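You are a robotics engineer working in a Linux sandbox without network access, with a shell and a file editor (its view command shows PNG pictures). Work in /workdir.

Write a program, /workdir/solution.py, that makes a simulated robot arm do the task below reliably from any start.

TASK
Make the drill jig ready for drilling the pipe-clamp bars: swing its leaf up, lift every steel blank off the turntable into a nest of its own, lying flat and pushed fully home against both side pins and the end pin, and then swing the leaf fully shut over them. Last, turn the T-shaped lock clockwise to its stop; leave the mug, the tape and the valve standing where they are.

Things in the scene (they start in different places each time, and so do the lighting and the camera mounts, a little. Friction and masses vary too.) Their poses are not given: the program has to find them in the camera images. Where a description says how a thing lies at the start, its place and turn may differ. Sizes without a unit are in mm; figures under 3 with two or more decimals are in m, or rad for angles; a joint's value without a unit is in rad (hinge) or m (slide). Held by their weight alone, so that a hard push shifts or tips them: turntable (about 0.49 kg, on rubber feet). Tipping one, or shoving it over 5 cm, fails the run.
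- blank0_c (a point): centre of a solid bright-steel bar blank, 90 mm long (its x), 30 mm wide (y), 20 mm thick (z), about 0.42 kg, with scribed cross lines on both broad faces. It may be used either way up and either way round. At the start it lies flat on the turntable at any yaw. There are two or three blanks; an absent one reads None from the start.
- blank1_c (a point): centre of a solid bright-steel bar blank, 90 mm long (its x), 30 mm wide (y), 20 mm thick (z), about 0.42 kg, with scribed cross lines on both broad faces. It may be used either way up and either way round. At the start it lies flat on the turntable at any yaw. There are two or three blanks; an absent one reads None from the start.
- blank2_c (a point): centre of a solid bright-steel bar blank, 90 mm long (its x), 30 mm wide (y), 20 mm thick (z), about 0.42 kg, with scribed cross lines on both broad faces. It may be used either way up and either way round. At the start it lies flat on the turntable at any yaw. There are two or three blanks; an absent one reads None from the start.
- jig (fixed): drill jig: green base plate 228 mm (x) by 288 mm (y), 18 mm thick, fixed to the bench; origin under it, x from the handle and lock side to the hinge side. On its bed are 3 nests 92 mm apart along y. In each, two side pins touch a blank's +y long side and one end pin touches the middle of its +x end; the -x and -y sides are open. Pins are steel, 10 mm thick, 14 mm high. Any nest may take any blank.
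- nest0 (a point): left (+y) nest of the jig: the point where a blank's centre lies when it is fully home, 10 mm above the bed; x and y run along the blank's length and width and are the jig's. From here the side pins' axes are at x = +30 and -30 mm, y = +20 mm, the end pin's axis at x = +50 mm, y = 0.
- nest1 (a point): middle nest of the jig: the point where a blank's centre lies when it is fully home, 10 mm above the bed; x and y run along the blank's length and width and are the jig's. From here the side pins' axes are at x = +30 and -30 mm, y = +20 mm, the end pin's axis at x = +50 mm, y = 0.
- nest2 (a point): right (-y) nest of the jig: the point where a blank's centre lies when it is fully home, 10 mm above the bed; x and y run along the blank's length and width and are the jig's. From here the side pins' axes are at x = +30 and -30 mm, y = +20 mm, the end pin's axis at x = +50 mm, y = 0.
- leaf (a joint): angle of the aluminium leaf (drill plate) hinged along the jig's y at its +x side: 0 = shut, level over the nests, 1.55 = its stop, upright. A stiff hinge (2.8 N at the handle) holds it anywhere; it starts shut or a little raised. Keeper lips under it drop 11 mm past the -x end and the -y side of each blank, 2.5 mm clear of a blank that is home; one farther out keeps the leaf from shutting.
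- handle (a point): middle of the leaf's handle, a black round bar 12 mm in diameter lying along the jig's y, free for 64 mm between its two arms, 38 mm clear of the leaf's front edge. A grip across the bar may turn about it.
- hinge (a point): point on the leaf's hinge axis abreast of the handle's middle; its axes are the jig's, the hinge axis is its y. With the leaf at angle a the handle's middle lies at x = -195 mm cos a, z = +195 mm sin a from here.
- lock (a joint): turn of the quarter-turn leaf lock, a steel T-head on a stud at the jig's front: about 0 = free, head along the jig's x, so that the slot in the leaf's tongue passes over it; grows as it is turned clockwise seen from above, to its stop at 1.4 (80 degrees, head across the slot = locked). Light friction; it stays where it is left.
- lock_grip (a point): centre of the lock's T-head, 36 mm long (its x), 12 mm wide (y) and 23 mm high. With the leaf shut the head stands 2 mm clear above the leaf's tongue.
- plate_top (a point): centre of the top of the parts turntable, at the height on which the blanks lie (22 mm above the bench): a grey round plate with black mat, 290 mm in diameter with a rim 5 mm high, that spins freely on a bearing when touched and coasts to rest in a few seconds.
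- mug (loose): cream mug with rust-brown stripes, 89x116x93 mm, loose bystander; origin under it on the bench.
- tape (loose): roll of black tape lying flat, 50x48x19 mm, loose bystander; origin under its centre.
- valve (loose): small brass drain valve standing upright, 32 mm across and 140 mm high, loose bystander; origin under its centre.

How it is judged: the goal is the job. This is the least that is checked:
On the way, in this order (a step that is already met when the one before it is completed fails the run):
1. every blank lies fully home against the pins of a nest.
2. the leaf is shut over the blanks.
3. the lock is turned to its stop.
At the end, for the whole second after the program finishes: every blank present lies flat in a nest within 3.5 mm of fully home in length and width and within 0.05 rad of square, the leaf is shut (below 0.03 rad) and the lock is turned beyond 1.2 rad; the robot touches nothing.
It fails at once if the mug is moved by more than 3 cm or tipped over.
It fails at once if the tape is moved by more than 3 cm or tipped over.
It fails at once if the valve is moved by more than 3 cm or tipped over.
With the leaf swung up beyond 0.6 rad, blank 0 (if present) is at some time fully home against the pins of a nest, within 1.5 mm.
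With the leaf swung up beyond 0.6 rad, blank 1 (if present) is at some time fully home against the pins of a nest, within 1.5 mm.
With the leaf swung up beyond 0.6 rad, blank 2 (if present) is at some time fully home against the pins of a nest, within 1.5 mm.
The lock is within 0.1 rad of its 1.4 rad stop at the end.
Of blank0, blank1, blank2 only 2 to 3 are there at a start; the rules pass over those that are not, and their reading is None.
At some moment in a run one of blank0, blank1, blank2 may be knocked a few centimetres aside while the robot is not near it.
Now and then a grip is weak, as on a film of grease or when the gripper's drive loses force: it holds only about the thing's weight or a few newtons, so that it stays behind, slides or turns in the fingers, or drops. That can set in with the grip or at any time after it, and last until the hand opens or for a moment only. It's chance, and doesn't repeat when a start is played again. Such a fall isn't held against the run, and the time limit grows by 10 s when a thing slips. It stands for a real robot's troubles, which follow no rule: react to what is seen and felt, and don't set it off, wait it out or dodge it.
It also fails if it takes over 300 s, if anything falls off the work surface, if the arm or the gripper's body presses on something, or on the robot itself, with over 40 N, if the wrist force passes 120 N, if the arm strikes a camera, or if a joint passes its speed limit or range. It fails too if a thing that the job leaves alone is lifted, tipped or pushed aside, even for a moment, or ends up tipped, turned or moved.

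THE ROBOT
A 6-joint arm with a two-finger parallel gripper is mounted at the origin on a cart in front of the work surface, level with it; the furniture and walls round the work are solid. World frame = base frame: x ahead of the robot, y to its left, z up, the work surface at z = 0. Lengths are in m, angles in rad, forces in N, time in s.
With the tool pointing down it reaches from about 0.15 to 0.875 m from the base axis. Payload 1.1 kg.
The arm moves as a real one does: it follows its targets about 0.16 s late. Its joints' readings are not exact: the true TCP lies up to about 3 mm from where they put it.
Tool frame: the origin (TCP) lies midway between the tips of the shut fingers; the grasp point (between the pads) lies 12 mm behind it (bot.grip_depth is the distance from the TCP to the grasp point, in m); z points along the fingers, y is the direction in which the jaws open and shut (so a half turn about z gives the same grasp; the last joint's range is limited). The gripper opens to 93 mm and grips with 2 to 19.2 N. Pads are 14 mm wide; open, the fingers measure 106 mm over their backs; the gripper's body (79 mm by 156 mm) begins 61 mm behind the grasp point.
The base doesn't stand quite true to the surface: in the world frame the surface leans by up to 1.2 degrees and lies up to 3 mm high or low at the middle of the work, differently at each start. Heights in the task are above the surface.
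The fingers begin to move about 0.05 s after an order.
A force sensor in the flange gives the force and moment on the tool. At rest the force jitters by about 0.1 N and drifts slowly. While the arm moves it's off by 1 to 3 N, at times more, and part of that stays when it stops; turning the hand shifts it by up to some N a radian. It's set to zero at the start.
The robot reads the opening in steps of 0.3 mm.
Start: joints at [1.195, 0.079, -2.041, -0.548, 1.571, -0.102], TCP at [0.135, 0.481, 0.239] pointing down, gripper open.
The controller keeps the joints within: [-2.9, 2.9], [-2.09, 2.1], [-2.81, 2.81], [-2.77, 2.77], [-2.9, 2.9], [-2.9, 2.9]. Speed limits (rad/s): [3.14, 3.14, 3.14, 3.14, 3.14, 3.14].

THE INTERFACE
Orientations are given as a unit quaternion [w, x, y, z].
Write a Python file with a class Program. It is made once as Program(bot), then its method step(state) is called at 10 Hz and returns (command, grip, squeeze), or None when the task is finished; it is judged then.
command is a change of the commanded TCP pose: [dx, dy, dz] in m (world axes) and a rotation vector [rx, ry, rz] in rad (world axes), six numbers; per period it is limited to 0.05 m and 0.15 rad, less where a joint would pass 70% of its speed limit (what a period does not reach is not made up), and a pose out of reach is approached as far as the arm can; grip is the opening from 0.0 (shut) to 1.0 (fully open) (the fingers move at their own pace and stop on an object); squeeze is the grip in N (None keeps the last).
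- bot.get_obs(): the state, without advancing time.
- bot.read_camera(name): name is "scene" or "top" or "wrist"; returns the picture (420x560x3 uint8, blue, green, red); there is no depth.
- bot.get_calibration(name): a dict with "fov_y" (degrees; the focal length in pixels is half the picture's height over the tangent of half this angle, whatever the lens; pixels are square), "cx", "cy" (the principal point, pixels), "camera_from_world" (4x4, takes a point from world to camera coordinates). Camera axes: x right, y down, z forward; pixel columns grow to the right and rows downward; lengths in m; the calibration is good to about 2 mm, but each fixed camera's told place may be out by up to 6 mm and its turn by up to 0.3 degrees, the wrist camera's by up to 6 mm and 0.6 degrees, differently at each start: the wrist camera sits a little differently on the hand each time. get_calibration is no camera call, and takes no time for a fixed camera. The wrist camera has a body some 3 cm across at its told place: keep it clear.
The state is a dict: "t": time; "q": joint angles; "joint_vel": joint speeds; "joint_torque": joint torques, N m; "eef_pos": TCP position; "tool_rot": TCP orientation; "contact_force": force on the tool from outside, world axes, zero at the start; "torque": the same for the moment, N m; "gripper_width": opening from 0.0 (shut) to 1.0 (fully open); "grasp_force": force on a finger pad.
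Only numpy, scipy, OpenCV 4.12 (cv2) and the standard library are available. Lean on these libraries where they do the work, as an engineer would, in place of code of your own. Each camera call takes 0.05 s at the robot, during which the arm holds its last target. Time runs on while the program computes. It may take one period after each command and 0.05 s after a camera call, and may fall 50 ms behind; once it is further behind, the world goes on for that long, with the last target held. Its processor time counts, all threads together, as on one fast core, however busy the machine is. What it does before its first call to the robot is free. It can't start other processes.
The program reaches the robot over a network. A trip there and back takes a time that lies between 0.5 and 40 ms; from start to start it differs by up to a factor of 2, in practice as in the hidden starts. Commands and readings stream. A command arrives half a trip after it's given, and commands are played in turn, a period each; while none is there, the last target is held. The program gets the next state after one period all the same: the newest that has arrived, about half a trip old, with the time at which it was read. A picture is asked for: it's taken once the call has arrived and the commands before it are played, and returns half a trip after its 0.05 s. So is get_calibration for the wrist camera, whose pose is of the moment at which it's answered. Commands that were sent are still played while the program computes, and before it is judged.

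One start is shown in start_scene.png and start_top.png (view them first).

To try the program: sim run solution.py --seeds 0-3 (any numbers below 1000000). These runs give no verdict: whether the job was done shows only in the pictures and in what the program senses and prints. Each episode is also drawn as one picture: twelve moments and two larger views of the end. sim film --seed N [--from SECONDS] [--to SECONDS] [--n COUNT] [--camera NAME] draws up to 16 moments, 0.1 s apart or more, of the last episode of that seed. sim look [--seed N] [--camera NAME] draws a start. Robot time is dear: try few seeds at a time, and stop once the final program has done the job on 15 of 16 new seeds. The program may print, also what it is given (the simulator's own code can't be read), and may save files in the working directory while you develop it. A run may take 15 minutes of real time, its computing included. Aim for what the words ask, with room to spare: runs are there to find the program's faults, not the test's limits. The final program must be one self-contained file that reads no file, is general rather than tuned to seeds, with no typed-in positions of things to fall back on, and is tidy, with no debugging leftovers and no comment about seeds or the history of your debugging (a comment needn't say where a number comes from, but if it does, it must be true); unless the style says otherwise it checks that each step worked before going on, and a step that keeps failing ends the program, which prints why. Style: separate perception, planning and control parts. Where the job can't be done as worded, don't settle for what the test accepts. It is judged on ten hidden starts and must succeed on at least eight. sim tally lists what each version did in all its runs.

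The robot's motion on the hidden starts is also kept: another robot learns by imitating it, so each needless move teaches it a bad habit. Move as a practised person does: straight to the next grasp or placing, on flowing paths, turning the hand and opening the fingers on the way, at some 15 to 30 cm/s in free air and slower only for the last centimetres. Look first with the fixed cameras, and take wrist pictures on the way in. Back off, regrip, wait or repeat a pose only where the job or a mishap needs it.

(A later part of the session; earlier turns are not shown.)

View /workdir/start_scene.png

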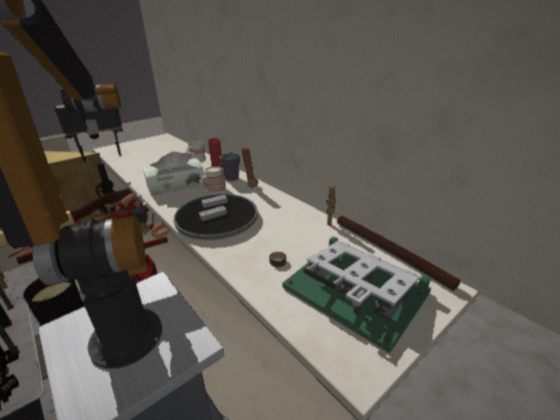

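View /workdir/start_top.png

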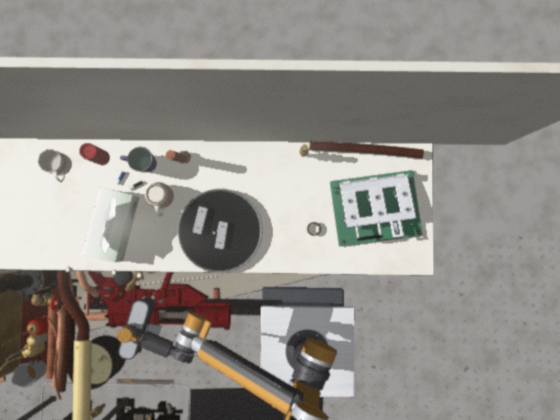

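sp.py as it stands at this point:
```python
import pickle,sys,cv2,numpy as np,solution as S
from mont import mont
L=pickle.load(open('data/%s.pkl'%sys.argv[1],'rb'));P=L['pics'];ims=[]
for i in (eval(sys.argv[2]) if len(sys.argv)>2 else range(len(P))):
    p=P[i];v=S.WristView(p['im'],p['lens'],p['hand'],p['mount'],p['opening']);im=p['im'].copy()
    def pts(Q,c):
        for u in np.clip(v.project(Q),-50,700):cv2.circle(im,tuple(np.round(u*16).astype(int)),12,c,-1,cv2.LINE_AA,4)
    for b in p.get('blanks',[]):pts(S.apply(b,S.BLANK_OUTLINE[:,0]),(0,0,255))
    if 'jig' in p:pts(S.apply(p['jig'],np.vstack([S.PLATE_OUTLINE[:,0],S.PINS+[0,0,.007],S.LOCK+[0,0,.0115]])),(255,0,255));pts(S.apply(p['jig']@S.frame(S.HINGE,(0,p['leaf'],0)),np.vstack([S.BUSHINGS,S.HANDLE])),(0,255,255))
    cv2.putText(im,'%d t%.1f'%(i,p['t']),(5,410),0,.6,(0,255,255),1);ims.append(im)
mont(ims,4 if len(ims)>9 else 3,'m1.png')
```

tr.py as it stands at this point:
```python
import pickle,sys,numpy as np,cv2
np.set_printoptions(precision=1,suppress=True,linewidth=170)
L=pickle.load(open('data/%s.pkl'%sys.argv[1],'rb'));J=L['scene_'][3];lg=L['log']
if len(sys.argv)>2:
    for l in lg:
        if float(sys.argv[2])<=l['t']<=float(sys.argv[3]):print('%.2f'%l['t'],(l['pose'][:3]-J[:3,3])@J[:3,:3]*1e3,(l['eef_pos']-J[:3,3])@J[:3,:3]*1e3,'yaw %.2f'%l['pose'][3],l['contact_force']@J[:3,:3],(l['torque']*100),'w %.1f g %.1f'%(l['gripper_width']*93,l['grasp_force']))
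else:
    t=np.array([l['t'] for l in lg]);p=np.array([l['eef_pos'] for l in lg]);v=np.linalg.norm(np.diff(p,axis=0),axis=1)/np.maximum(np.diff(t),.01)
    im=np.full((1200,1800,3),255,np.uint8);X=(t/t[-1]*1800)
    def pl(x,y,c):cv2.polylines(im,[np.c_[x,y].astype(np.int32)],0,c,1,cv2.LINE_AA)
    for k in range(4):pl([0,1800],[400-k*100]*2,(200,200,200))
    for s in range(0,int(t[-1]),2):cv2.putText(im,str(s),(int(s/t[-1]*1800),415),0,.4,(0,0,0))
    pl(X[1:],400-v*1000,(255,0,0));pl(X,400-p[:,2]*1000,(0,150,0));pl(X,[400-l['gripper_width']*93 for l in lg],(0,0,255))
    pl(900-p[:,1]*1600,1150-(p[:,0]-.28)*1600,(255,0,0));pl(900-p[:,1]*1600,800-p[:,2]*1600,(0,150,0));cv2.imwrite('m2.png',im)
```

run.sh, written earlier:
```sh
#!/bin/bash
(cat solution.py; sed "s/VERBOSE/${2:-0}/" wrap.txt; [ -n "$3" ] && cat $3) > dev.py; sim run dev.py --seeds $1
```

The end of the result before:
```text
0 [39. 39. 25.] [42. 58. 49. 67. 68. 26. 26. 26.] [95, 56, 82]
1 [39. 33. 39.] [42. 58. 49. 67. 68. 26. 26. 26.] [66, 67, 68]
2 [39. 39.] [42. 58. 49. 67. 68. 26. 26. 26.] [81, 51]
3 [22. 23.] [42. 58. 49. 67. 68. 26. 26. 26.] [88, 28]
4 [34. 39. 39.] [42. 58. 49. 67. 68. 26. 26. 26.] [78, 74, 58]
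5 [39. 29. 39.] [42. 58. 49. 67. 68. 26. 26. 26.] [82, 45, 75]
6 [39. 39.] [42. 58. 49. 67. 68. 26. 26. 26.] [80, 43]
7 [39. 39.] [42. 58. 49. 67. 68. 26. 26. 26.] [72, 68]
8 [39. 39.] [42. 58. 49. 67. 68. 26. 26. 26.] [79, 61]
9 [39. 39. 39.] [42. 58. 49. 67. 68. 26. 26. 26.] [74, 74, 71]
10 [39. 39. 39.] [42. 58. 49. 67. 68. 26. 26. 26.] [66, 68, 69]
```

```bash
cd /workdir; ./run.sh 1,2,4,11 0
```

```text
seed 1: ran (71.17 s, 0.47 s of it while the program computed)
  peaks (forces smoothed over 0.04 s; joint_speed as a share of its limit): {'wrist_N': 22.72, 'joint_speed': 0.3}
  printed:
      7.4  pic 3 (9 -447 25.9 y0.62) known 2 / 2
      7.9  pic 4 (14 -439 34.7 y-2.44) (-86 -375 35.0 y0.24) known 2 / 2
    The blank fell from the fingers.
     10.5  pic 5 (13 -440 33.8 y-2.46) (-86 -372 33.8 y0.23) known 2 / 2
     10.7  pic 6 (10 -440 34.2 y-2.46) (-89 -372 34.6 y0.22) known 2 / 2
     11.2  pic 7 (10 -440 34.1 y-2.46) (-89 -372 34.6 y0.23) known 2 / 2
     15.9  pic 9 nNone[-2.93 -0.44 -0.11] known 2 / 2
     16.4  pic 10 nNone[-2.82 -0.38 -0.  ] (-54 -96 33.5 y0.12) known 2 / 2
     21.0 press 2.0s False
     21.8  pic 12 nNone[-6.31 -0.6   0.09] known 2 / 2
     22.3  pic 13 nNone[-6.64 -0.46  0.12] (-49 1 34.3 y-0.04) known 2 / 2
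     26.9 press 2.0s False
     27.8  pic 15 nNone[-7.26 -0.55 -0.16] known 2 / 2
     28.3  pic 16 nNone[-7.38 -0.62  0.07] known 2 / 2
     32.6 press 2.0s False
     33.5  pic 18 nNone[-6.55 -0.53  0.02] known 2 / 2
     34.1  pic 19 nNone[-6.41 -0.61  0.1 ] known 2 / 2
     38.4 press 2.0s False
     39.2  pic 21 nNone[-6.91 -0.61 -0.04] known 2 / 2
     39.8  pic 22 nNone[-7.3  -0.6   0.41] (-31 -94 69.3 y-3.12) known 2 / 2
     44.1 press 2.0s False
     45.0  pic 24 nNone[-6.95 -0.57 -0.05] known 2 / 2
     45.3  pic 25 nNone[-7.63 -0.55 -0.13] known 1 / 2
     45.8  pic 26 (13 -92 34.9 y0.01) known 1 / 2
     46.0  pic 27 (13 -92 34.4 y0.01) known 1 / 2
     46.7  pic 28 (12 -91 27.3 y0.01) (-38 -93 24.4 y-3.07) known 2 / 2
     51.3 press 2.0s False
     52.1  pic 30 nNone[-5.28 -0.37  0.42] known 2 / 2
     52.7  pic 31 nNone[-5.61 -0.25  0.46] known 2 / 2
     57.0 press 2.0s False
     57.9  pic 33 nNone[-5.81 -0.5  -0.08] known 2 / 2
     58.5  pic 34 nNone[-5.53 -0.49 -0.11] (-51 -3 23.3 y0.11) known 2 / 2
     63.0 press 2.0s False
     63.9  pic 36 nNone[-6.94 -0.5   0.01] known 2 / 2
     64.4  pic 37 nNone[-6.76 -0.52  0.28] (-40 -96 47.3 y-3.01) known 2 / 2
     69.0 press 2.0s False
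     69.8  pic 39 n1[-0.5  -0.44  0.07] known 2 / 2
    Stopped: the blanks cannot all be seated.
    r3283068 cpu [0.03 0.03 0.05 0.52] mount [ 2.99 -3.23  0.23  2.27  0.72  4.39] leaf 1.516
seed 2: ran (38.73 s, 0.51 s of it while the program computed)
  peaks (forces smoothed over 0.04 s; joint_speed as a share of its limit): {'wrist_N': 22.83, 'joint_speed': 0.43}
  printed:
      8.3  pic 3 (-48 284 35.2 y-2.31) (-51 402 35.8 y0.80) (46 329 35.0 y-1.80) known 3 / 3
      8.8  pic 4 (-52 400 34.1 y0.78) (45 326 35.9 y-1.80) (-48 281 35.6 y-2.30) known 3 / 3
     13.9  pic 6 n2[ 0.04 -0.12 -0.02] known 3 / 3
     15.7  pic 7 (-57 401 31.7 y0.79) (39 328 31.5 y-1.81) known 3 / 3
     16.1  pic 8 (-58 400 30.3 y0.79) (38 327 29.9 y-1.81) known 3 / 3
     20.9  pic 10 n0[-0.03  0.07  0.06] known 3 / 3
     21.8  pic 11 (46 328 30.4 y-1.81) known 3 / 3
     22.3  pic 12 (45 329 29.7 y-1.81) known 3 / 3
     27.2  pic 14 n0[ 0.26 -0.31 -0.23] n2[0.18 0.41 0.28] n1[ 0.22 -0.02 -0.01] known 3 / 3
     28.0  pic 15 n0[ 0.24 -0.28 -0.16] n1[0.08 0.18 0.16] known 3 / 3
     37.4 turn_lock 3.4s None
    r3242062 cpu [0.03 0.03 0.04 0.54] mount [-1.73 -5.16 -1.77 -0.34 -2.87 -5.04] leaf 0.007
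seed 4: ran (47.08 s, 0.48 s of it while the program computed)
  peaks (forces smoothed over 0.04 s; joint_speed as a share of its limit): {'wrist_N': 23.16, 'joint_speed': 0.54}
  printed:
      8.9  pic 3 (-101 307 32.9 y3.14) (-37 376 30.3 y0.15) known 3 / 3
      9.4  pic 4 (-136 443 31.4 y1.71) (-37 374 30.7 y0.16) (-102 305 31.8 y-3.14) known 3 / 3
     14.4  pic 6 n2[-0.04 -0.05 -0.06] known 3 / 3
     16.1  pic 7 (-36 373 30.4 y0.14) known 3 / 3
     16.5  pic 8 (-37 373 28.9 y0.14) known 3 / 3
     21.1  pic 10 n0[-0.08 -0.07 -0.14] (16 90 64.3 y3.09) known 3 / 3
     21.2  pic 11 n0[-0.09 -0.07  0.05] known 2 / 3
     22.2  pic 12 n0[ 0.15  0.04 -0.01] n2[ 0.    0.33 -0.01] known 2 / 3
     23.5  pic 13 n0[-0.23 -0.55 -0.48] known 2 / 3
     25.1  pic 14 n2[0.12 0.22 0.13] known 2 / 3
     27.5  pic 15 (-140 444 30.0 y1.70) known 3 / 3
     27.5 search 6.3s None
     28.3  pic 16 (-140 444 30.3 y1.70) known 3 / 3
     28.8  pic 17 (-141 444 29.5 y1.69) known 3 / 3
     34.1  pic 19 n0[ 0.06 -0.23 -0.15] n1[ 0.07 -0.03 -0.  ] (15 -2 69.8 y3.08) known 3 / 3
     34.2  pic 20 n0[ 0.09 -0.12 -0.23] n2[0.12 0.18 0.23] n1[0.13 0.1  0.09] (16 1 78.6 y-3.10) known 4 / 3
     35.0  pic 21 n2[0.19 0.03 0.59] n1[0.2  0.1  0.21] known 3 / 3
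     35.5  pic 22 n1[ 0.1  -0.02 -0.08] n0[ 0.15 -0.21 -0.31] known 3 / 3
     36.2  pic 23 n1[0.28 0.17 0.22] n0[ 0.09 -0.26 -0.15] known 3 / 3
     45.8 turn_lock 3.4s None
    r3245375 cpu [0.04 0.05 0.05 0.55] mount [-1.03  1.95 -4.75  3.71  0.13  6.75] leaf 0.002
seed 11: ran (59.87 s, 0.48 s of it while the program computed)
  peaks (forces smoothed over 0.04 s; joint_speed as a share of its limit): {'wrist_N': 33.22, 'joint_speed': 0.58}
  printed:
    The handle slipped from the fingers.
     10.5  pic 4 known 2 / 3
     11.3  pic 5 (-93 498 30.2 y0.24) known 2 / 3
     12.0  pic 6 (-94 496 27.0 y0.24) (-52 407 26.2 y1.57) known 3 / 3
    The blank fell from the fingers.
     14.7  pic 7 (-95 498 30.1 y0.24) (-52 407 29.5 y1.58) known 3 / 3
     14.8  pic 8 (-52 407 28.4 y1.57) (-95 498 29.6 y0.24) known 3 / 3
     15.5  pic 9 (-94 498 26.9 y0.24) (-52 407 25.8 y1.57) known 3 / 3
    The blank fell from the fingers.
     18.2  pic 10 (-52 407 29.4 y1.57) (-96 499 30.6 y0.24) known 3 / 3
     18.3  pic 11 (-52 407 27.7 y1.57) (-95 499 29.4 y0.24) known 3 / 3
     19.0  pic 12 (-95 498 26.9 y0.24) (-52 407 26.2 y1.57) known 3 / 3
     25.3  pic 14 n2[0.28 0.26 0.21] known 3 / 3
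     27.2  pic 15 known 2 / 3
     27.8  pic 16 (-53 405 24.9 y1.58) (-183 413 24.2 y-0.80) known 3 / 3
     32.7  pic 18 nNone[0.39 1.82 1.01] known 3 / 3
     33.3  pic 19 nNone[0.04 1.81 1.13] known 3 / 3
     37.0  pic 21 n0[ 0.16 -0.06 -0.09] known 3 / 3
     38.3  pic 22 known 3 / 3
     38.7  pic 23 (-48 406 26.3 y1.57) known 3 / 3
     43.8  pic 25 n0[ 0.36 -0.6  -0.56] n2[0.36 0.78 0.82] nNone[0.53 1.59 0.76] known 3 / 3
     44.4  pic 26 n0[ 0.06 -0.36 -0.25] nNone[0.14 1.4  0.86] known 3 / 3
     48.1  pic 28 n0[ 0.37 -0.82 -0.79] n2[0.46 0.76 0.69] n1[ 0.41 -0.17 -0.06] (16 72 68.1 y-3.07) known 4 / 3
     48.4  pic 29 n0[ 0.23 -0.55 -0.5 ] known 3 / 3
     49.0  pic 30 n0[ 0.28 -0.46 -0.05] n1[-0.08  0.04  0.16] known 3 / 3
     58.5 turn_lock 3.4s None
    r3286361 cpu [0.03 0.04 0.04 0.54] mount [-1.61 -4.48 -2.8   3.15 -8.38 -2.39] leaf 0.012
seed 1 drawn, picture: /workdir/pics/film_18_1.png
seed 2 drawn, picture: /workdir/pics/film_18_2.png
seed 4 drawn, picture: /workdir/pics/film_18_4.png
seed 11 drawn, picture: /workdir/pics/film_18_11.png
4 run
```

```bash
cd /workdir; python3 sp.py r3283068 "[5,7,8,9,10,11,12,13,22,25,26,28]"; cp m1.png m3.png; python3 sp.py r3245375 "[10,19,20]";cp m1.png m2.png; python3 sp.py r3286361 "[3,4,5,6,7,9,15,17,18,22,25,28]"; python3 tr.py r3283068 13.8 15.6;python3 tr.py r3283068 18.6 21.2; echo; python3 tr.py r3286361 12.5 14.2;python3 tr.py r3286361 16 17.7;  python3 tr.py r3286361 30.8 32.4; python3 tr.py r3286361 4.5 8
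```

View /workdir/m3.png

View /workdir/m2.png

View /workdir/m1.png

```text
13.90 [  4.7 -95.5  50.2] [  1.5 -95.4  77.1] yaw 0.17 [-8.7  1.3 -6.2] [-1.  37.9 -1.3] w 29.8 g 19.2
14.00 [  5.4 -96.1  42.7] [  3.2 -94.3  68.9] yaw 0.17 [-8.3  0.5 -4.7] [-4.4 26.  -2.3] w 29.8 g 19.2
14.10 [  5.6 -96.3  37. ] [  3.8 -94.5  58.2] yaw 0.17 [-8.8  1.  -5.2] [-5.5 31.1 -2.9] w 29.8 g 19.2
14.20 [  5.6 -96.3  32.7] [  4.3 -94.8  49. ] yaw 0.17 [-8.1  0.8 -4.7] [-6.6 30.7 -2.2] w 29.8 g 19.2
14.30 [  5.7 -96.3  30.1] [  5.2 -95.   42. ] yaw 0.17 [-8.7  0.6 -5.5] [-5.9 29.5 -3.6] w 29.8 g 19.2
14.40 [  7.4 -94.3  30.1] [  6.6 -95.1  37.9] yaw 0.17 [-9.9  1.  -0.6] [-1.7 12.9 -1.8] w 29.8 g 19.2
14.50 [  9.  -92.3  30.2] [  7.4 -95.2  35. ] yaw 0.17 [-13.4   1.8   8.8] [ 1.2 27.4 -0.5] w 29.8 g 19.2
14.60 [ 10.7 -90.3  30.6] [  9.8 -95.1  35.2] yaw 0.17 [-13.7   0.8  11.7] [-8.2 30.  -2.7] w 29.8 g 19.2
14.70 [ 10.8 -89.8  30.9] [ 11.7 -94.3  35.4] yaw 0.17 [-13.1  -0.7  10.7] [-27.6  19.7  -9.5] w 29.8 g 19.2
14.80 [ 11.  -89.3  31. ] [ 13.3 -92.7  35.5] yaw 0.17 [-12.8  -1.    9.4] [-33.7  11.3 -12.2] w 29.8 g 19.2
14.90 [ 11.  -89.   31.3] [ 14.  -92.   35.6] yaw 0.17 [-14.7  -2.7  10.8] [-77.2  27.4  -9. ] w 29.8 g 19.2
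15.00 [ 11.  -88.8  31.7] [ 14.2 -92.   35.6] yaw 0.17 [-15.6  -4.5  12. ] [-99.7  33.8 -11.3] w 29.8 g 19.2
15.10 [ 11.  -88.8  31.7] [ 14.4 -92.   35.6] yaw 0.17 [-16.4  -5.5  13.4] [-115.5   33.2  -11.2] w 29.8 g 19.2
15.20 [ 11.  -88.8  31.7] [ 13.7 -90.8  34.6] yaw 0.17 [-9.7  0.8 -2.5] [ 1.3 19.7 -1.2] w 33.0 g 0.0
15.30 [ 10.2 -88.8  35.1] [ 13.1 -89.4  33.8] yaw 0.17 [-9.   1.1 -2. ] [-2.9 14.5 -2.9] w 49.0 g 0.0
15.40 [  7.5 -88.8  45.3] [ 12.8 -88.8  33.5] yaw 0.17 [-8.2  0.7 -1.3] [-2.9 13.3 -3. ] w 51.7 g 0.0
15.50 [  3.8 -88.8  59.7] [ 11.1 -88.5  33.2] yaw 0.17 [-8.1  0.4 -2.1] [-3.4 14.7 -3.6] w 52.0 g 0.0
15.60 [  0.  -88.7  74.2] [  8.9 -88.4  38.7] yaw 0.17 [-9.1  0.4 -2.2] [-3.2 14.3 -3. ] w 52.0 g 0.0
18.69 [ 5.7 -5.  36.3] [ 5.  -3.  55.3] yaw 0.17 [-8.3  0.2 -5.1] [-6.6 30.8 -2.1] w 29.8 g 19.2
18.79 [ 5.8 -5.1 32.5] [ 5.1 -3.3 46.8] yaw 0.17 [-8.9  1.2 -5.2] [-5.9 31.2 -2.5] w 29.8 g 19.2
18.89 [ 5.8 -5.1 31.2] [ 5.5 -3.8 40.6] yaw 0.17 [-9.1  0.5 -4.8] [-6.6 31.1 -2.9] w 29.8 g 19.2
18.99 [ 7.4 -3.1 30.6] [ 5.8 -4.1 36. ] yaw 0.17 [-8.6  0.8 -5.5] [-6.6 30.2 -3.3] w 29.8 g 19.2
19.09 [ 9.1 -1.1 29.9] [ 5.9 -4.3 33.1] yaw 0.17 [-8.8  0.2 -5.6] [-7.5 32.5 -3.4] w 29.8 g 19.2
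19.19 [10.8  0.9 29.2] [ 7.1 -4.1 32. ] yaw 0.17 [-8.9  0.3 -5.3] [-9.4 30.7 -3.6] w 29.8 g 19.2
19.29 [11.1  1.6 28.9] [ 9.  -2.6 31.6] yaw 0.17 [-8.   0.5 -5.8] [-5.5 29.5 -3. ] w 29.8 g 19.2
19.39 [11.5  2.3 28.6] [10.5 -0.4 30.8] yaw 0.17 [-8.1 -0.  -5.8] [-5.5 31.3 -3.4] w 29.8 g 19.2
19.49 [11.8  2.5 28.3] [11.3 -0.1 30. ] yaw 0.17 [-9.1 -4.7 -4.4] [-93.9  24.4  -3.7] w 29.8 g 19.2
19.59 [12.   2.5 28.3] [11.8 -0.1 29.5] yaw 0.17 [-11.3  -7.2  -1.9] [-139.4   34.2   -3.6] w 29.8 g 19.2
19.69 [12.2  2.5 28.3] [12.4 -0.1 29.6] yaw 0.17 [-12.1  -8.1  -0.5] [-157.7   34.6   -2.9] w 29.8 g 19.2
19.79 [12.3  2.5 28.3] [12.8 -0.1 29.6] yaw 0.17 [-11.9  -8.3  -0.9] [-163.    34.    -3.2] w 29.8 g 19.2
19.89 [12.5  2.5 28.3] [13.  -0.1 29.6] yaw 0.17 [-12.2  -8.3  -0.7] [-166.4   34.5   -2.4] w 29.8 g 19.2
19.99 [12.7  2.5 28.3] [13.2 -0.1 29.6] yaw 0.17 [-12.3  -8.7  -0.3] [-169.4   34.8   -3.3] w 29.8 g 19.2
20.09 [12.8  2.5 28.3] [13.3 -0.1 29.6] yaw 0.17 [-12.2  -8.7  -0.5] [-171.5   34.5   -3.4] w 29.8 g 19.2
20.19 [13.   2.5 28.3] [13.5 -0.1 29.6] yaw 0.17 [-12.5  -8.7  -0.3] [-172.9   33.8   -2.7] w 29.8 g 19.2
20.29 [13.1  2.5 28.3] [13.6 -0.  29.6] yaw 0.17 [-12.4  -8.8  -0.3] [-175.8   34.1   -3.6] w 29.8 g 19.2
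20.39 [13.3  2.5 28.3] [13.8 -0.  29.7] yaw 0.17 [-12.2  -9.1   0.1] [-177.4   33.4   -3.9] w 29.8 g 19.2
20.49 [13.4  2.5 28.3] [13.9 -0.  29.7] yaw 0.17 [-12.3  -9.1  -0.1] [-178.8   33.1   -3.9] w 29.8 g 19.2
20.59 [13.6  2.5 28.3] [14.1 -0.  29.7] yaw 0.17 [-12.3  -9.6   0.2] [-181.1   30.9   -4.8] w 29.8 g 19.2
20.69 [13.7  2.5 28.3] [14.2 -0.  29.7] yaw 0.17 [-12.3  -9.8   0.1] [-182.4   29.    -5.6] w 29.8 g 19.2
20.79 [13.9  2.5 28.3] [14.4 -0.  29.7] yaw 0.17 [-12.2  -9.5   0.4] [-183.4   26.5   -6.3] w 29.8 g 19.2
20.89 [14.   2.5 28.3] [14.6 -0.  29.7] yaw 0.17 [-12.2  -9.8  -0.1] [-183.6   24.8   -7.3] w 29.8 g 19.2
20.99 [14.   2.5 28.3] [14.8  0.  29.8] yaw 0.17 [-11.6  -9.8  -0.4] [-185.2   21.1   -9. ] w 29.8 g 19.2
21.09 [14.   2.5 28.3] [15.   1.6 29.9] yaw 0.17 [-9.5 -0.1 -2.3] [-14.7  26.5  -7.5] w 33.3 g 0.6
21.19 [13.1  2.5 31.7] [15.8  3.5 30.6] yaw 0.17 [-8.3  0.7 -1.7] [-2.8 13.8 -2.9] w 49.0 g 0.0

12.50 [-93.  497.9  22.9] [-93.  498.8  29.5] yaw 0.05 [-4.8  1.  -0.6] [-2.8  9.3  3.8] w 52.0 g 0.0
12.60 [-93.  497.9  22.9] [-93.1 498.8  25.8] yaw 0.05 [-4.2  1.1 -0.5] [-2.4  9.1  4.2] w 52.0 g 0.0
12.70 [-93.  497.9  22.9] [-93.2 498.8  24. ] yaw 0.05 [-4.3  1.1 -1.2] [-2.9 10.1  3.4] w 52.0 g 0.0
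12.80 [-93.  497.9  22.9] [-93.1 498.9  23.8] yaw 0.05 [-4.3  1.1 -1.1] [-2.9 10.4  3.2] w 48.7 g 0.0
12.90 [-93.  498.   26.5] [-93.  499.1  23.9] yaw 0.05 [-5.3  3.4 -1.4] [15.2 12.1  9.4] w 29.8 g 19.2
13.00 [-92.9 498.   36.9] [-93.  499.   23.9] yaw 0.05 [-4.7  1.9 -0.9] [-3.6  7.4  5. ] w 29.8 g 19.2
13.10 [-92.7 498.1  54.4] [-93.2 498.8  24.1] yaw 0.05 [-4.3  1.9 -2.5] [ 1.2 12.9  4.8] w 29.8 g 18.4
13.20 [-92.3 496.5  73.3] [-93.4 498.7  29.9] yaw 0.04 [-4.4  1.6 -3. ] [ 3.2 12.6  4.4] w 29.8 g 17.8
13.30 [-92.1 495.8  80.8] [-92.9 498.9  43.3] yaw 0.04 [-4.5  1.1 -1. ] [-3.5  9.5  3.5] w 14.3 g 0.0
13.40 [-92.1 495.8  80.8] [-91.9 498.7  61.3] yaw 0.04 [-4.3  2.1 -1. ] [-3.9  9.4  3.7] w 1.6 g 0.0
13.50 [-92.1 495.8  80.8] [-91.  498.2  75.9] yaw 0.04 [-4.4  0.8  0.9] [-3.8  7.7  4. ] w 0.5 g 0.0
13.60 [-92.1 495.8  80.8] [-91.1 497.5  81.4] yaw 0.04 [-5.3  1.2 -0.6] [-3.6  8.8  3.3] w 0.5 g 0.0
13.70 [-92.1 495.8  80.8] [-91.8 496.7  81.2] yaw 0.04 [-4.7  1.3 -1.1] [-3.2 10.5  3.1] w 3.8 g 0.0
13.80 [-92.1 495.8  80.8] [-92.1 496.4  80.8] yaw 0.04 [-4.5  1.6 -1.2] [-2.6 10.   3.5] w 27.9 g 0.0
13.90 [-92.9 495.6  84.2] [-92.1 496.3  80.8] yaw 0.04 [-4.3  1.5 -1.3] [-2.9  9.5  2.8] w 48.4 g 0.0
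14.00 [-95.4 495.1  94.4] [-92.1 496.4  81. ] yaw 0.04 [-4.3  1.6 -1.3] [-2.1  9.5  3.4] w 51.7 g 0.0
14.10 [-98.8 494.4 108.9] [-92.5 496.   82.6] yaw 0.04 [-4.8  1.5 -1. ] [-1.9  9.2  3.3] w 52.0 g 0.0
14.20 [-102.3  493.6  123.5] [-93.7 495.1  88.5] yaw 0.04 [-4.3  1.1 -1.3] [-3.   8.9  4.2] w 52.0 g 0.0
16.00 [-93.7 499.   22.8] [-93.6 499.7  30. ] yaw 0.05 [-3.8  1.8 -0.9] [-3.2  9.1  3.5] w 52.0 g 0.0
16.10 [-93.7 499.   22.8] [-93.6 499.7  26. ] yaw 0.05 [-4.1  2.3 -1.2] [-2.9  9.9  3.5] w 52.0 g 0.0
16.20 [-93.7 499.   22.8] [-93.7 499.6  23.9] yaw 0.05 [-4.1  1.4 -0.5] [-2.9  9.6  2.8] w 52.0 g 0.0
16.30 [-93.7 499.   22.8] [-93.5 499.7  23.8] yaw 0.05 [-4.1  1.3 -0.7] [-2.9  9.7  3.5] w 48.7 g 0.0
16.40 [-93.7 499.   26.4] [-93.5 499.8  23.8] yaw 0.05 [-4.1  2.8 -1.5] [1.9 5.7 5.7] w 29.8 g 19.2
16.50 [-93.6 499.1  36.8] [-93.4 499.8  23.8] yaw 0.05 [-4.3  1.5 -0.4] [-5.7  8.1  3.2] w 29.8 g 19.2
16.60 [-93.4 499.2  54.3] [-93.7 499.6  24. ] yaw 0.05 [-4.3  1.8 -2.8] [ 1.8 13.1  4.7] w 29.8 g 18.6
16.70 [-93.  497.5  73.2] [-93.8 499.5  29.8] yaw 0.05 [-4.8  2.1 -2.1] [ 4.6 11.9  4.3] w 29.8 g 18.1
16.80 [-92.8 496.9  80.7] [-93.4 499.7  43.2] yaw 0.05 [-4.4  1.  -1.8] [-3.2  8.4  3.3] w 14.6 g 0.0
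16.90 [-92.8 496.9  80.7] [-92.5 499.7  61.2] yaw 0.05 [-4.   2.2 -0.1] [-2.8  9.5  4.1] w 1.9 g 0.0
17.00 [-92.8 496.9  80.7] [-91.7 499.3  75.9] yaw 0.05 [-4.3  1.8 -0.4] [-3.5  8.1  3.9] w 0.5 g 0.0
17.10 [-92.8 496.9  80.7] [-91.8 498.5  81.2] yaw 0.05 [-4.6  1.  -0.7] [-2.8  8.5  3.4] w 0.5 g 0.0
17.20 [-92.8 496.9  80.7] [-92.5 497.7  81.1] yaw 0.05 [-4.4  0.8 -1.1] [-2.2 10.   3.4] w 3.8 g 0.0
17.30 [-92.8 496.9  80.7] [-92.8 497.5  80.7] yaw 0.05 [-4.6  1.1 -0.9] [-2.4  9.7  3.3] w 27.9 g 0.0
17.40 [-93.6 496.7  84.1] [-92.8 497.4  80.6] yaw 0.05 [-4.6  1.1 -1.1] [-2.6  9.6  3.3] w 48.4 g 0.0
17.50 [-96.1 496.2  94.3] [-92.8 497.4  81. ] yaw 0.05 [-4.4  1.1 -1.4] [-2.7  9.   3.1] w 51.7 g 0.0
17.60 [-99.5 495.4 108.8] [-93.2 497.1  82.5] yaw 0.05 [-3.4  1.9 -1.5] [-2.1 10.1  3. ] w 52.0 g 0.0
17.70 [-103.   494.7  123.4] [-94.4 496.2  88.4] yaw 0.05 [-4.   0.8 -1.3] [-3.1  8.9  4.1] w 52.0 g 0.0
30.84 [-3.3 89.  40.6] [-2.  91.1 69.9] yaw -0.19 [-4.7  2.1 -3.4] [ 0.6 20.6  3.3] w 29.8 g 19.2
30.94 [-3.7 88.8 34. ] [-2.2 90.8 58.7] yaw -0.19 [-4.5  2.2 -4.8] [ 2.3 23.6  3.7] w 29.8 g 19.2
31.04 [-3.7 88.7 29. ] [-3.2 90.3 48. ] yaw -0.19 [-4.5  2.2 -4.2] [ 2.5 25.7  3.8] w 29.8 g 19.2
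31.14 [-3.7 88.7 25.2] [-3.6 89.9 39.9] yaw -0.19 [-4.9  3.  -3.7] [ 2.6 25.3  3.5] w 29.8 g 19.2
31.24 [-3.7 88.7 24.2] [-3.7 89.6 33.6] yaw -0.19 [-4.8  2.6 -4.7] [ 1.6 24.2  3.5] w 29.8 g 19.2
31.34 [-2.1 90.7 23.5] [-3.6 89.5 28.9] yaw -0.19 [-4.2  2.4 -4.1] [ 2.1 24.5  3.9] w 29.8 g 19.2
31.44 [-0.4 92.7 22.8] [-3.7 89.4 26.1] yaw -0.19 [-5.   2.8 -4.9] [ 3.2 25.7  4.8] w 29.8 g 19.2
31.54 [ 1.2 94.7 22.1] [-2.5 89.6 25.3] yaw -0.19 [-5.2  2.4 -2.5] [-1.1 17.8  2.6] w 29.8 g 19.2
31.64 [ 1.2 95.2 22.3] [-0.7 90.8 25.2] yaw -0.19 [-16.3   0.4  10.3] [  5.5 160.   -6.8] w 29.8 g 19.2
31.74 [ 1.  95.3 23.1] [-0.5 90.9 25.1] yaw -0.19 [-24.5  -3.9  18.7] [-47.5 278.7 -43.4] w 29.8 g 19.2
31.84 [ 1.  95.3 23.1] [-0.5 91.  25. ] yaw -0.19 [-27.2  -5.7  21.4] [-71.9 318.2 -53.8] w 29.8 g 19.3
31.94 [ 1.  95.3 23.1] [ 0.5 93.4 24.8] yaw -0.19 [-6.2  3.6 -1.2] [10.7 16.6  6.3] w 33.3 g 0.0
32.04 [ 0.2 95.3 26.5] [ 2.6 95.  25.3] yaw -0.19 [-4.7  2.7 -0.8] [-0.5  7.6  4.4] w 49.0 g 0.0
32.14 [-2.4 95.4 36.7] [ 2.3 95.6 24.9] yaw -0.19 [-4.9  2.  -0.5] [-0.2  9.9  3.6] w 51.7 g 0.0
32.24 [-6.  95.4 51.2] [ 1.4 95.8 25. ] yaw -0.19 [-5.   1.8 -0.9] [-0.8  8.8  3.6] w 52.0 g 0.0
32.34 [-9.6 95.5 65.7] [-0.9 96.1 30.4] yaw -0.19 [-5.1  1.7 -1.5] [-1.2  9.   3.9] w 52.0 g 0.0
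4.53 [-92.   44.2  66. ] [-91.9  44.6  67. ] yaw 1.37 [-0.5  0.1  0.6] [2.4 5.8 0.4] w 40.6 g 0.0
4.63 [-92.   44.2  66. ] [-92.1  44.7  66.8] yaw 1.37 [-13.5   0.8   7.6] [ 80.  251.4   1.1] w 17.3 g 8.7
4.73 [-92.   44.2  66. ] [-94.1  45.1  65.5] yaw 1.37 [-1.3  0.6 -0.1] [7.  6.  2.1] w 15.2 g 0.0
4.83 [-92.5  44.2  69.4] [-91.6  44.8  66.9] yaw 1.37 [-0.9  0.3  0.1] [1.6 5.2 0.8] w 37.1 g 0.0
4.93 [-93.9  44.3  79.8] [-91.5  44.8  66.9] yaw 1.37 [-0.9  0.1  0.3] [2.  6.3 2.1] w 43.0 g 0.0
5.03 [-96.1  44.5  95.1] [-91.9  44.9  67.7] yaw 1.37 [-0.5 -0.2 -0.2] [2.2 7.2 0.3] w 43.8 g 0.0
5.13 [-97.5  44.6 104.8] [-92.6  45.1  73.9] yaw 1.37 [-1.4  0.2  0. ] [1.8 6.1 1. ] w 44.1 g 0.0
5.30 [-97.4  45.1  99.5] [-93.8  45.6  92.9] yaw 1.37 [-0.9 -0.2  0.6] [1.3 4.9 1.5] w 44.1 g 0.0
5.40 [-97.9  46.7  89.7] [-95.2  45.8  99.9] yaw 1.37 [-0.4  0.1  0.7] [1.3 7.8 0.8] w 44.1 g 0.0
5.50 [-97.2  47.   82.3] [-95.5  45.9 102.8] yaw 1.37 [-0.7 -0.2 -0. ] [1.1 7.3 0.9] w 44.1 g 0.0
5.60 [-96.4  47.   76.6] [-96.2  46.1  97.6] yaw 1.37 [-0.8 -0.6  0.8] [1.2 6.4 1. ] w 44.1 g 0.0
5.70 [-95.8  46.9  72.4] [-97.1  46.9  88.5] yaw 1.37 [-1.  -1.4 -0.1] [2.3 7.4 0.5] w 44.1 g 0.0
5.80 [-95.4  46.9  69.8] [-97.   47.3  81.2] yaw 1.37 [-0.4 -0.9  0.1] [1.8 6.9 0.2] w 44.1 g 0.0
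5.90 [-95.4  46.9  69.8] [-97.   47.5  75.6] yaw 1.37 [-0.2 -0.2  0.7] [3.1 6.1 1. ] w 44.1 g 0.0
6.00 [-95.4  46.9  69.8] [-96.6  47.6  71.9] yaw 1.37 [-0.6 -0.   0.3] [ 2.3  6.8 -0.3] w 44.1 g 0.0
6.10 [-95.4  46.9  69.8] [-96.1  47.6  70.5] yaw 1.37 [-1.1 -0.2  0.5] [2.4 6.9 0.8] w 44.1 g 0.0
6.20 [-95.4  46.9  69.8] [-95.6  47.6  70.6] yaw 1.37 [-1.1 -0.1  0.7] [2.5 6.8 1.1] w 40.6 g 0.0
6.30 [-95.4  46.9  69.8] [-95.4  47.6  70.7] yaw 1.37 [-0.9 -0.1  0.4] [1.4 6.4 0.6] w 16.5 g 0.0
6.40 [-94.6  46.9  73.5] [-96.2  47.5  70.1] yaw 1.37 [-4.  -0.1  1.2] [18.  71.  -0.8] w 11.6 g 8.0
6.50 [-92.2  47.   83.5] [-96.2  47.5  70.1] yaw 1.37 [-3.9 -0.   1.4] [14.3 63.7 -0.9] w 11.6 g 8.0
6.60 [-86.9  47.2 100.1] [-96.2  47.6  70.6] yaw 1.37 [-0.2 -0.4 -5.2] [-4.7 13.3 -1.4] w 11.6 g 8.0
6.70 [-79.   47.4 118.4] [-95.1  47.6  76.1] yaw 1.37 [-1.8 -0.6 -6.1] [-4.2 43.2 -1.2] w 11.6 g 8.0
6.80 [-69.3  47.5 135.9] [-92.3  47.8  87.4] yaw 1.37 [-5.4 -1.  -5.6] [  3.6 102.3  -1.2] w 11.6 g 8.0
6.90 [-57.9  47.7 152.3] [-87.5  48.  102.8] yaw 1.37 [-10.7  -1.2  -0.9] [ 30.3 196.6  -2.2] w 11.6 g 8.0
7.00 [-45.6  47.9 167.8] [-80.6  48.3 119.4] yaw 1.37 [-17.4   0.4   2.3] [ 59.3 282.9  -0.8] w 12.2 g 8.0
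7.10 [-31.8  48.  182.1] [-70.   48.5 136.9] yaw 1.37 [-18.5   0.4   4.5] [ 76.7 281.9   1.3] w 15.7 g 8.0
7.20 [-16.6  48.1 195. ] [-57.5  48.8 153.9] yaw 1.37 [-18.1   1.8   6.6] [ 91.9 283.8   2.3] w 18.9 g 8.0
7.30 [ -0.7  48.3 206.3] [-43.7  49.2 170.2] yaw 1.37 [-19.6   1.8   9.4] [107.1 288.4   6. ] w 21.7 g 8.0
7.40 [ 16.2  48.4 215.9] [-28.3  49.3 185.7] yaw 1.37 [-19.2   2.6   9.7] [ 92.2 271.5   5.2] w 20.3 g 7.4
7.50 [ 36.2  48.4 224.1] [-12.6  49.3 198.6] yaw 1.37 [-7.5  1.5 -1.4] [ 39.2 101.3   4.8] w 11.6 g 8.0
7.60 [ 52.6  48.5 228.8] [  3.6  49.6 209.2] yaw 1.37 [-5.9  0.9 -2.8] [41.  86.8  6.5] w 11.6 g 8.0
7.70 [ 65.2  48.5 231.6] [ 21.9  49.8 218.8] yaw 1.37 [-6.2  2.  -0.3] [49.6 86.4 10.3] w 11.6 g 8.0
7.80 [ 74.8  48.6 233.3] [ 40.1  50.1 226.1] yaw 1.37 [-5.9  2.4  0.6] [54.4 83.9 14.7] w 11.6 g 8.0
7.90 [ 82.1  48.6 234.2] [ 55.3  50.3 230.8] yaw 1.37 [-7.5  1.4  0.7] [56.4 77.  17.9] w 11.6 g 8.0
8.00 [ 87.5  48.6 234.7] [ 67.2  50.5 233.6] yaw 1.38 [-6.9  2.8  1.5] [57.  73.5 21. ] w 11.6 g 8.0
```

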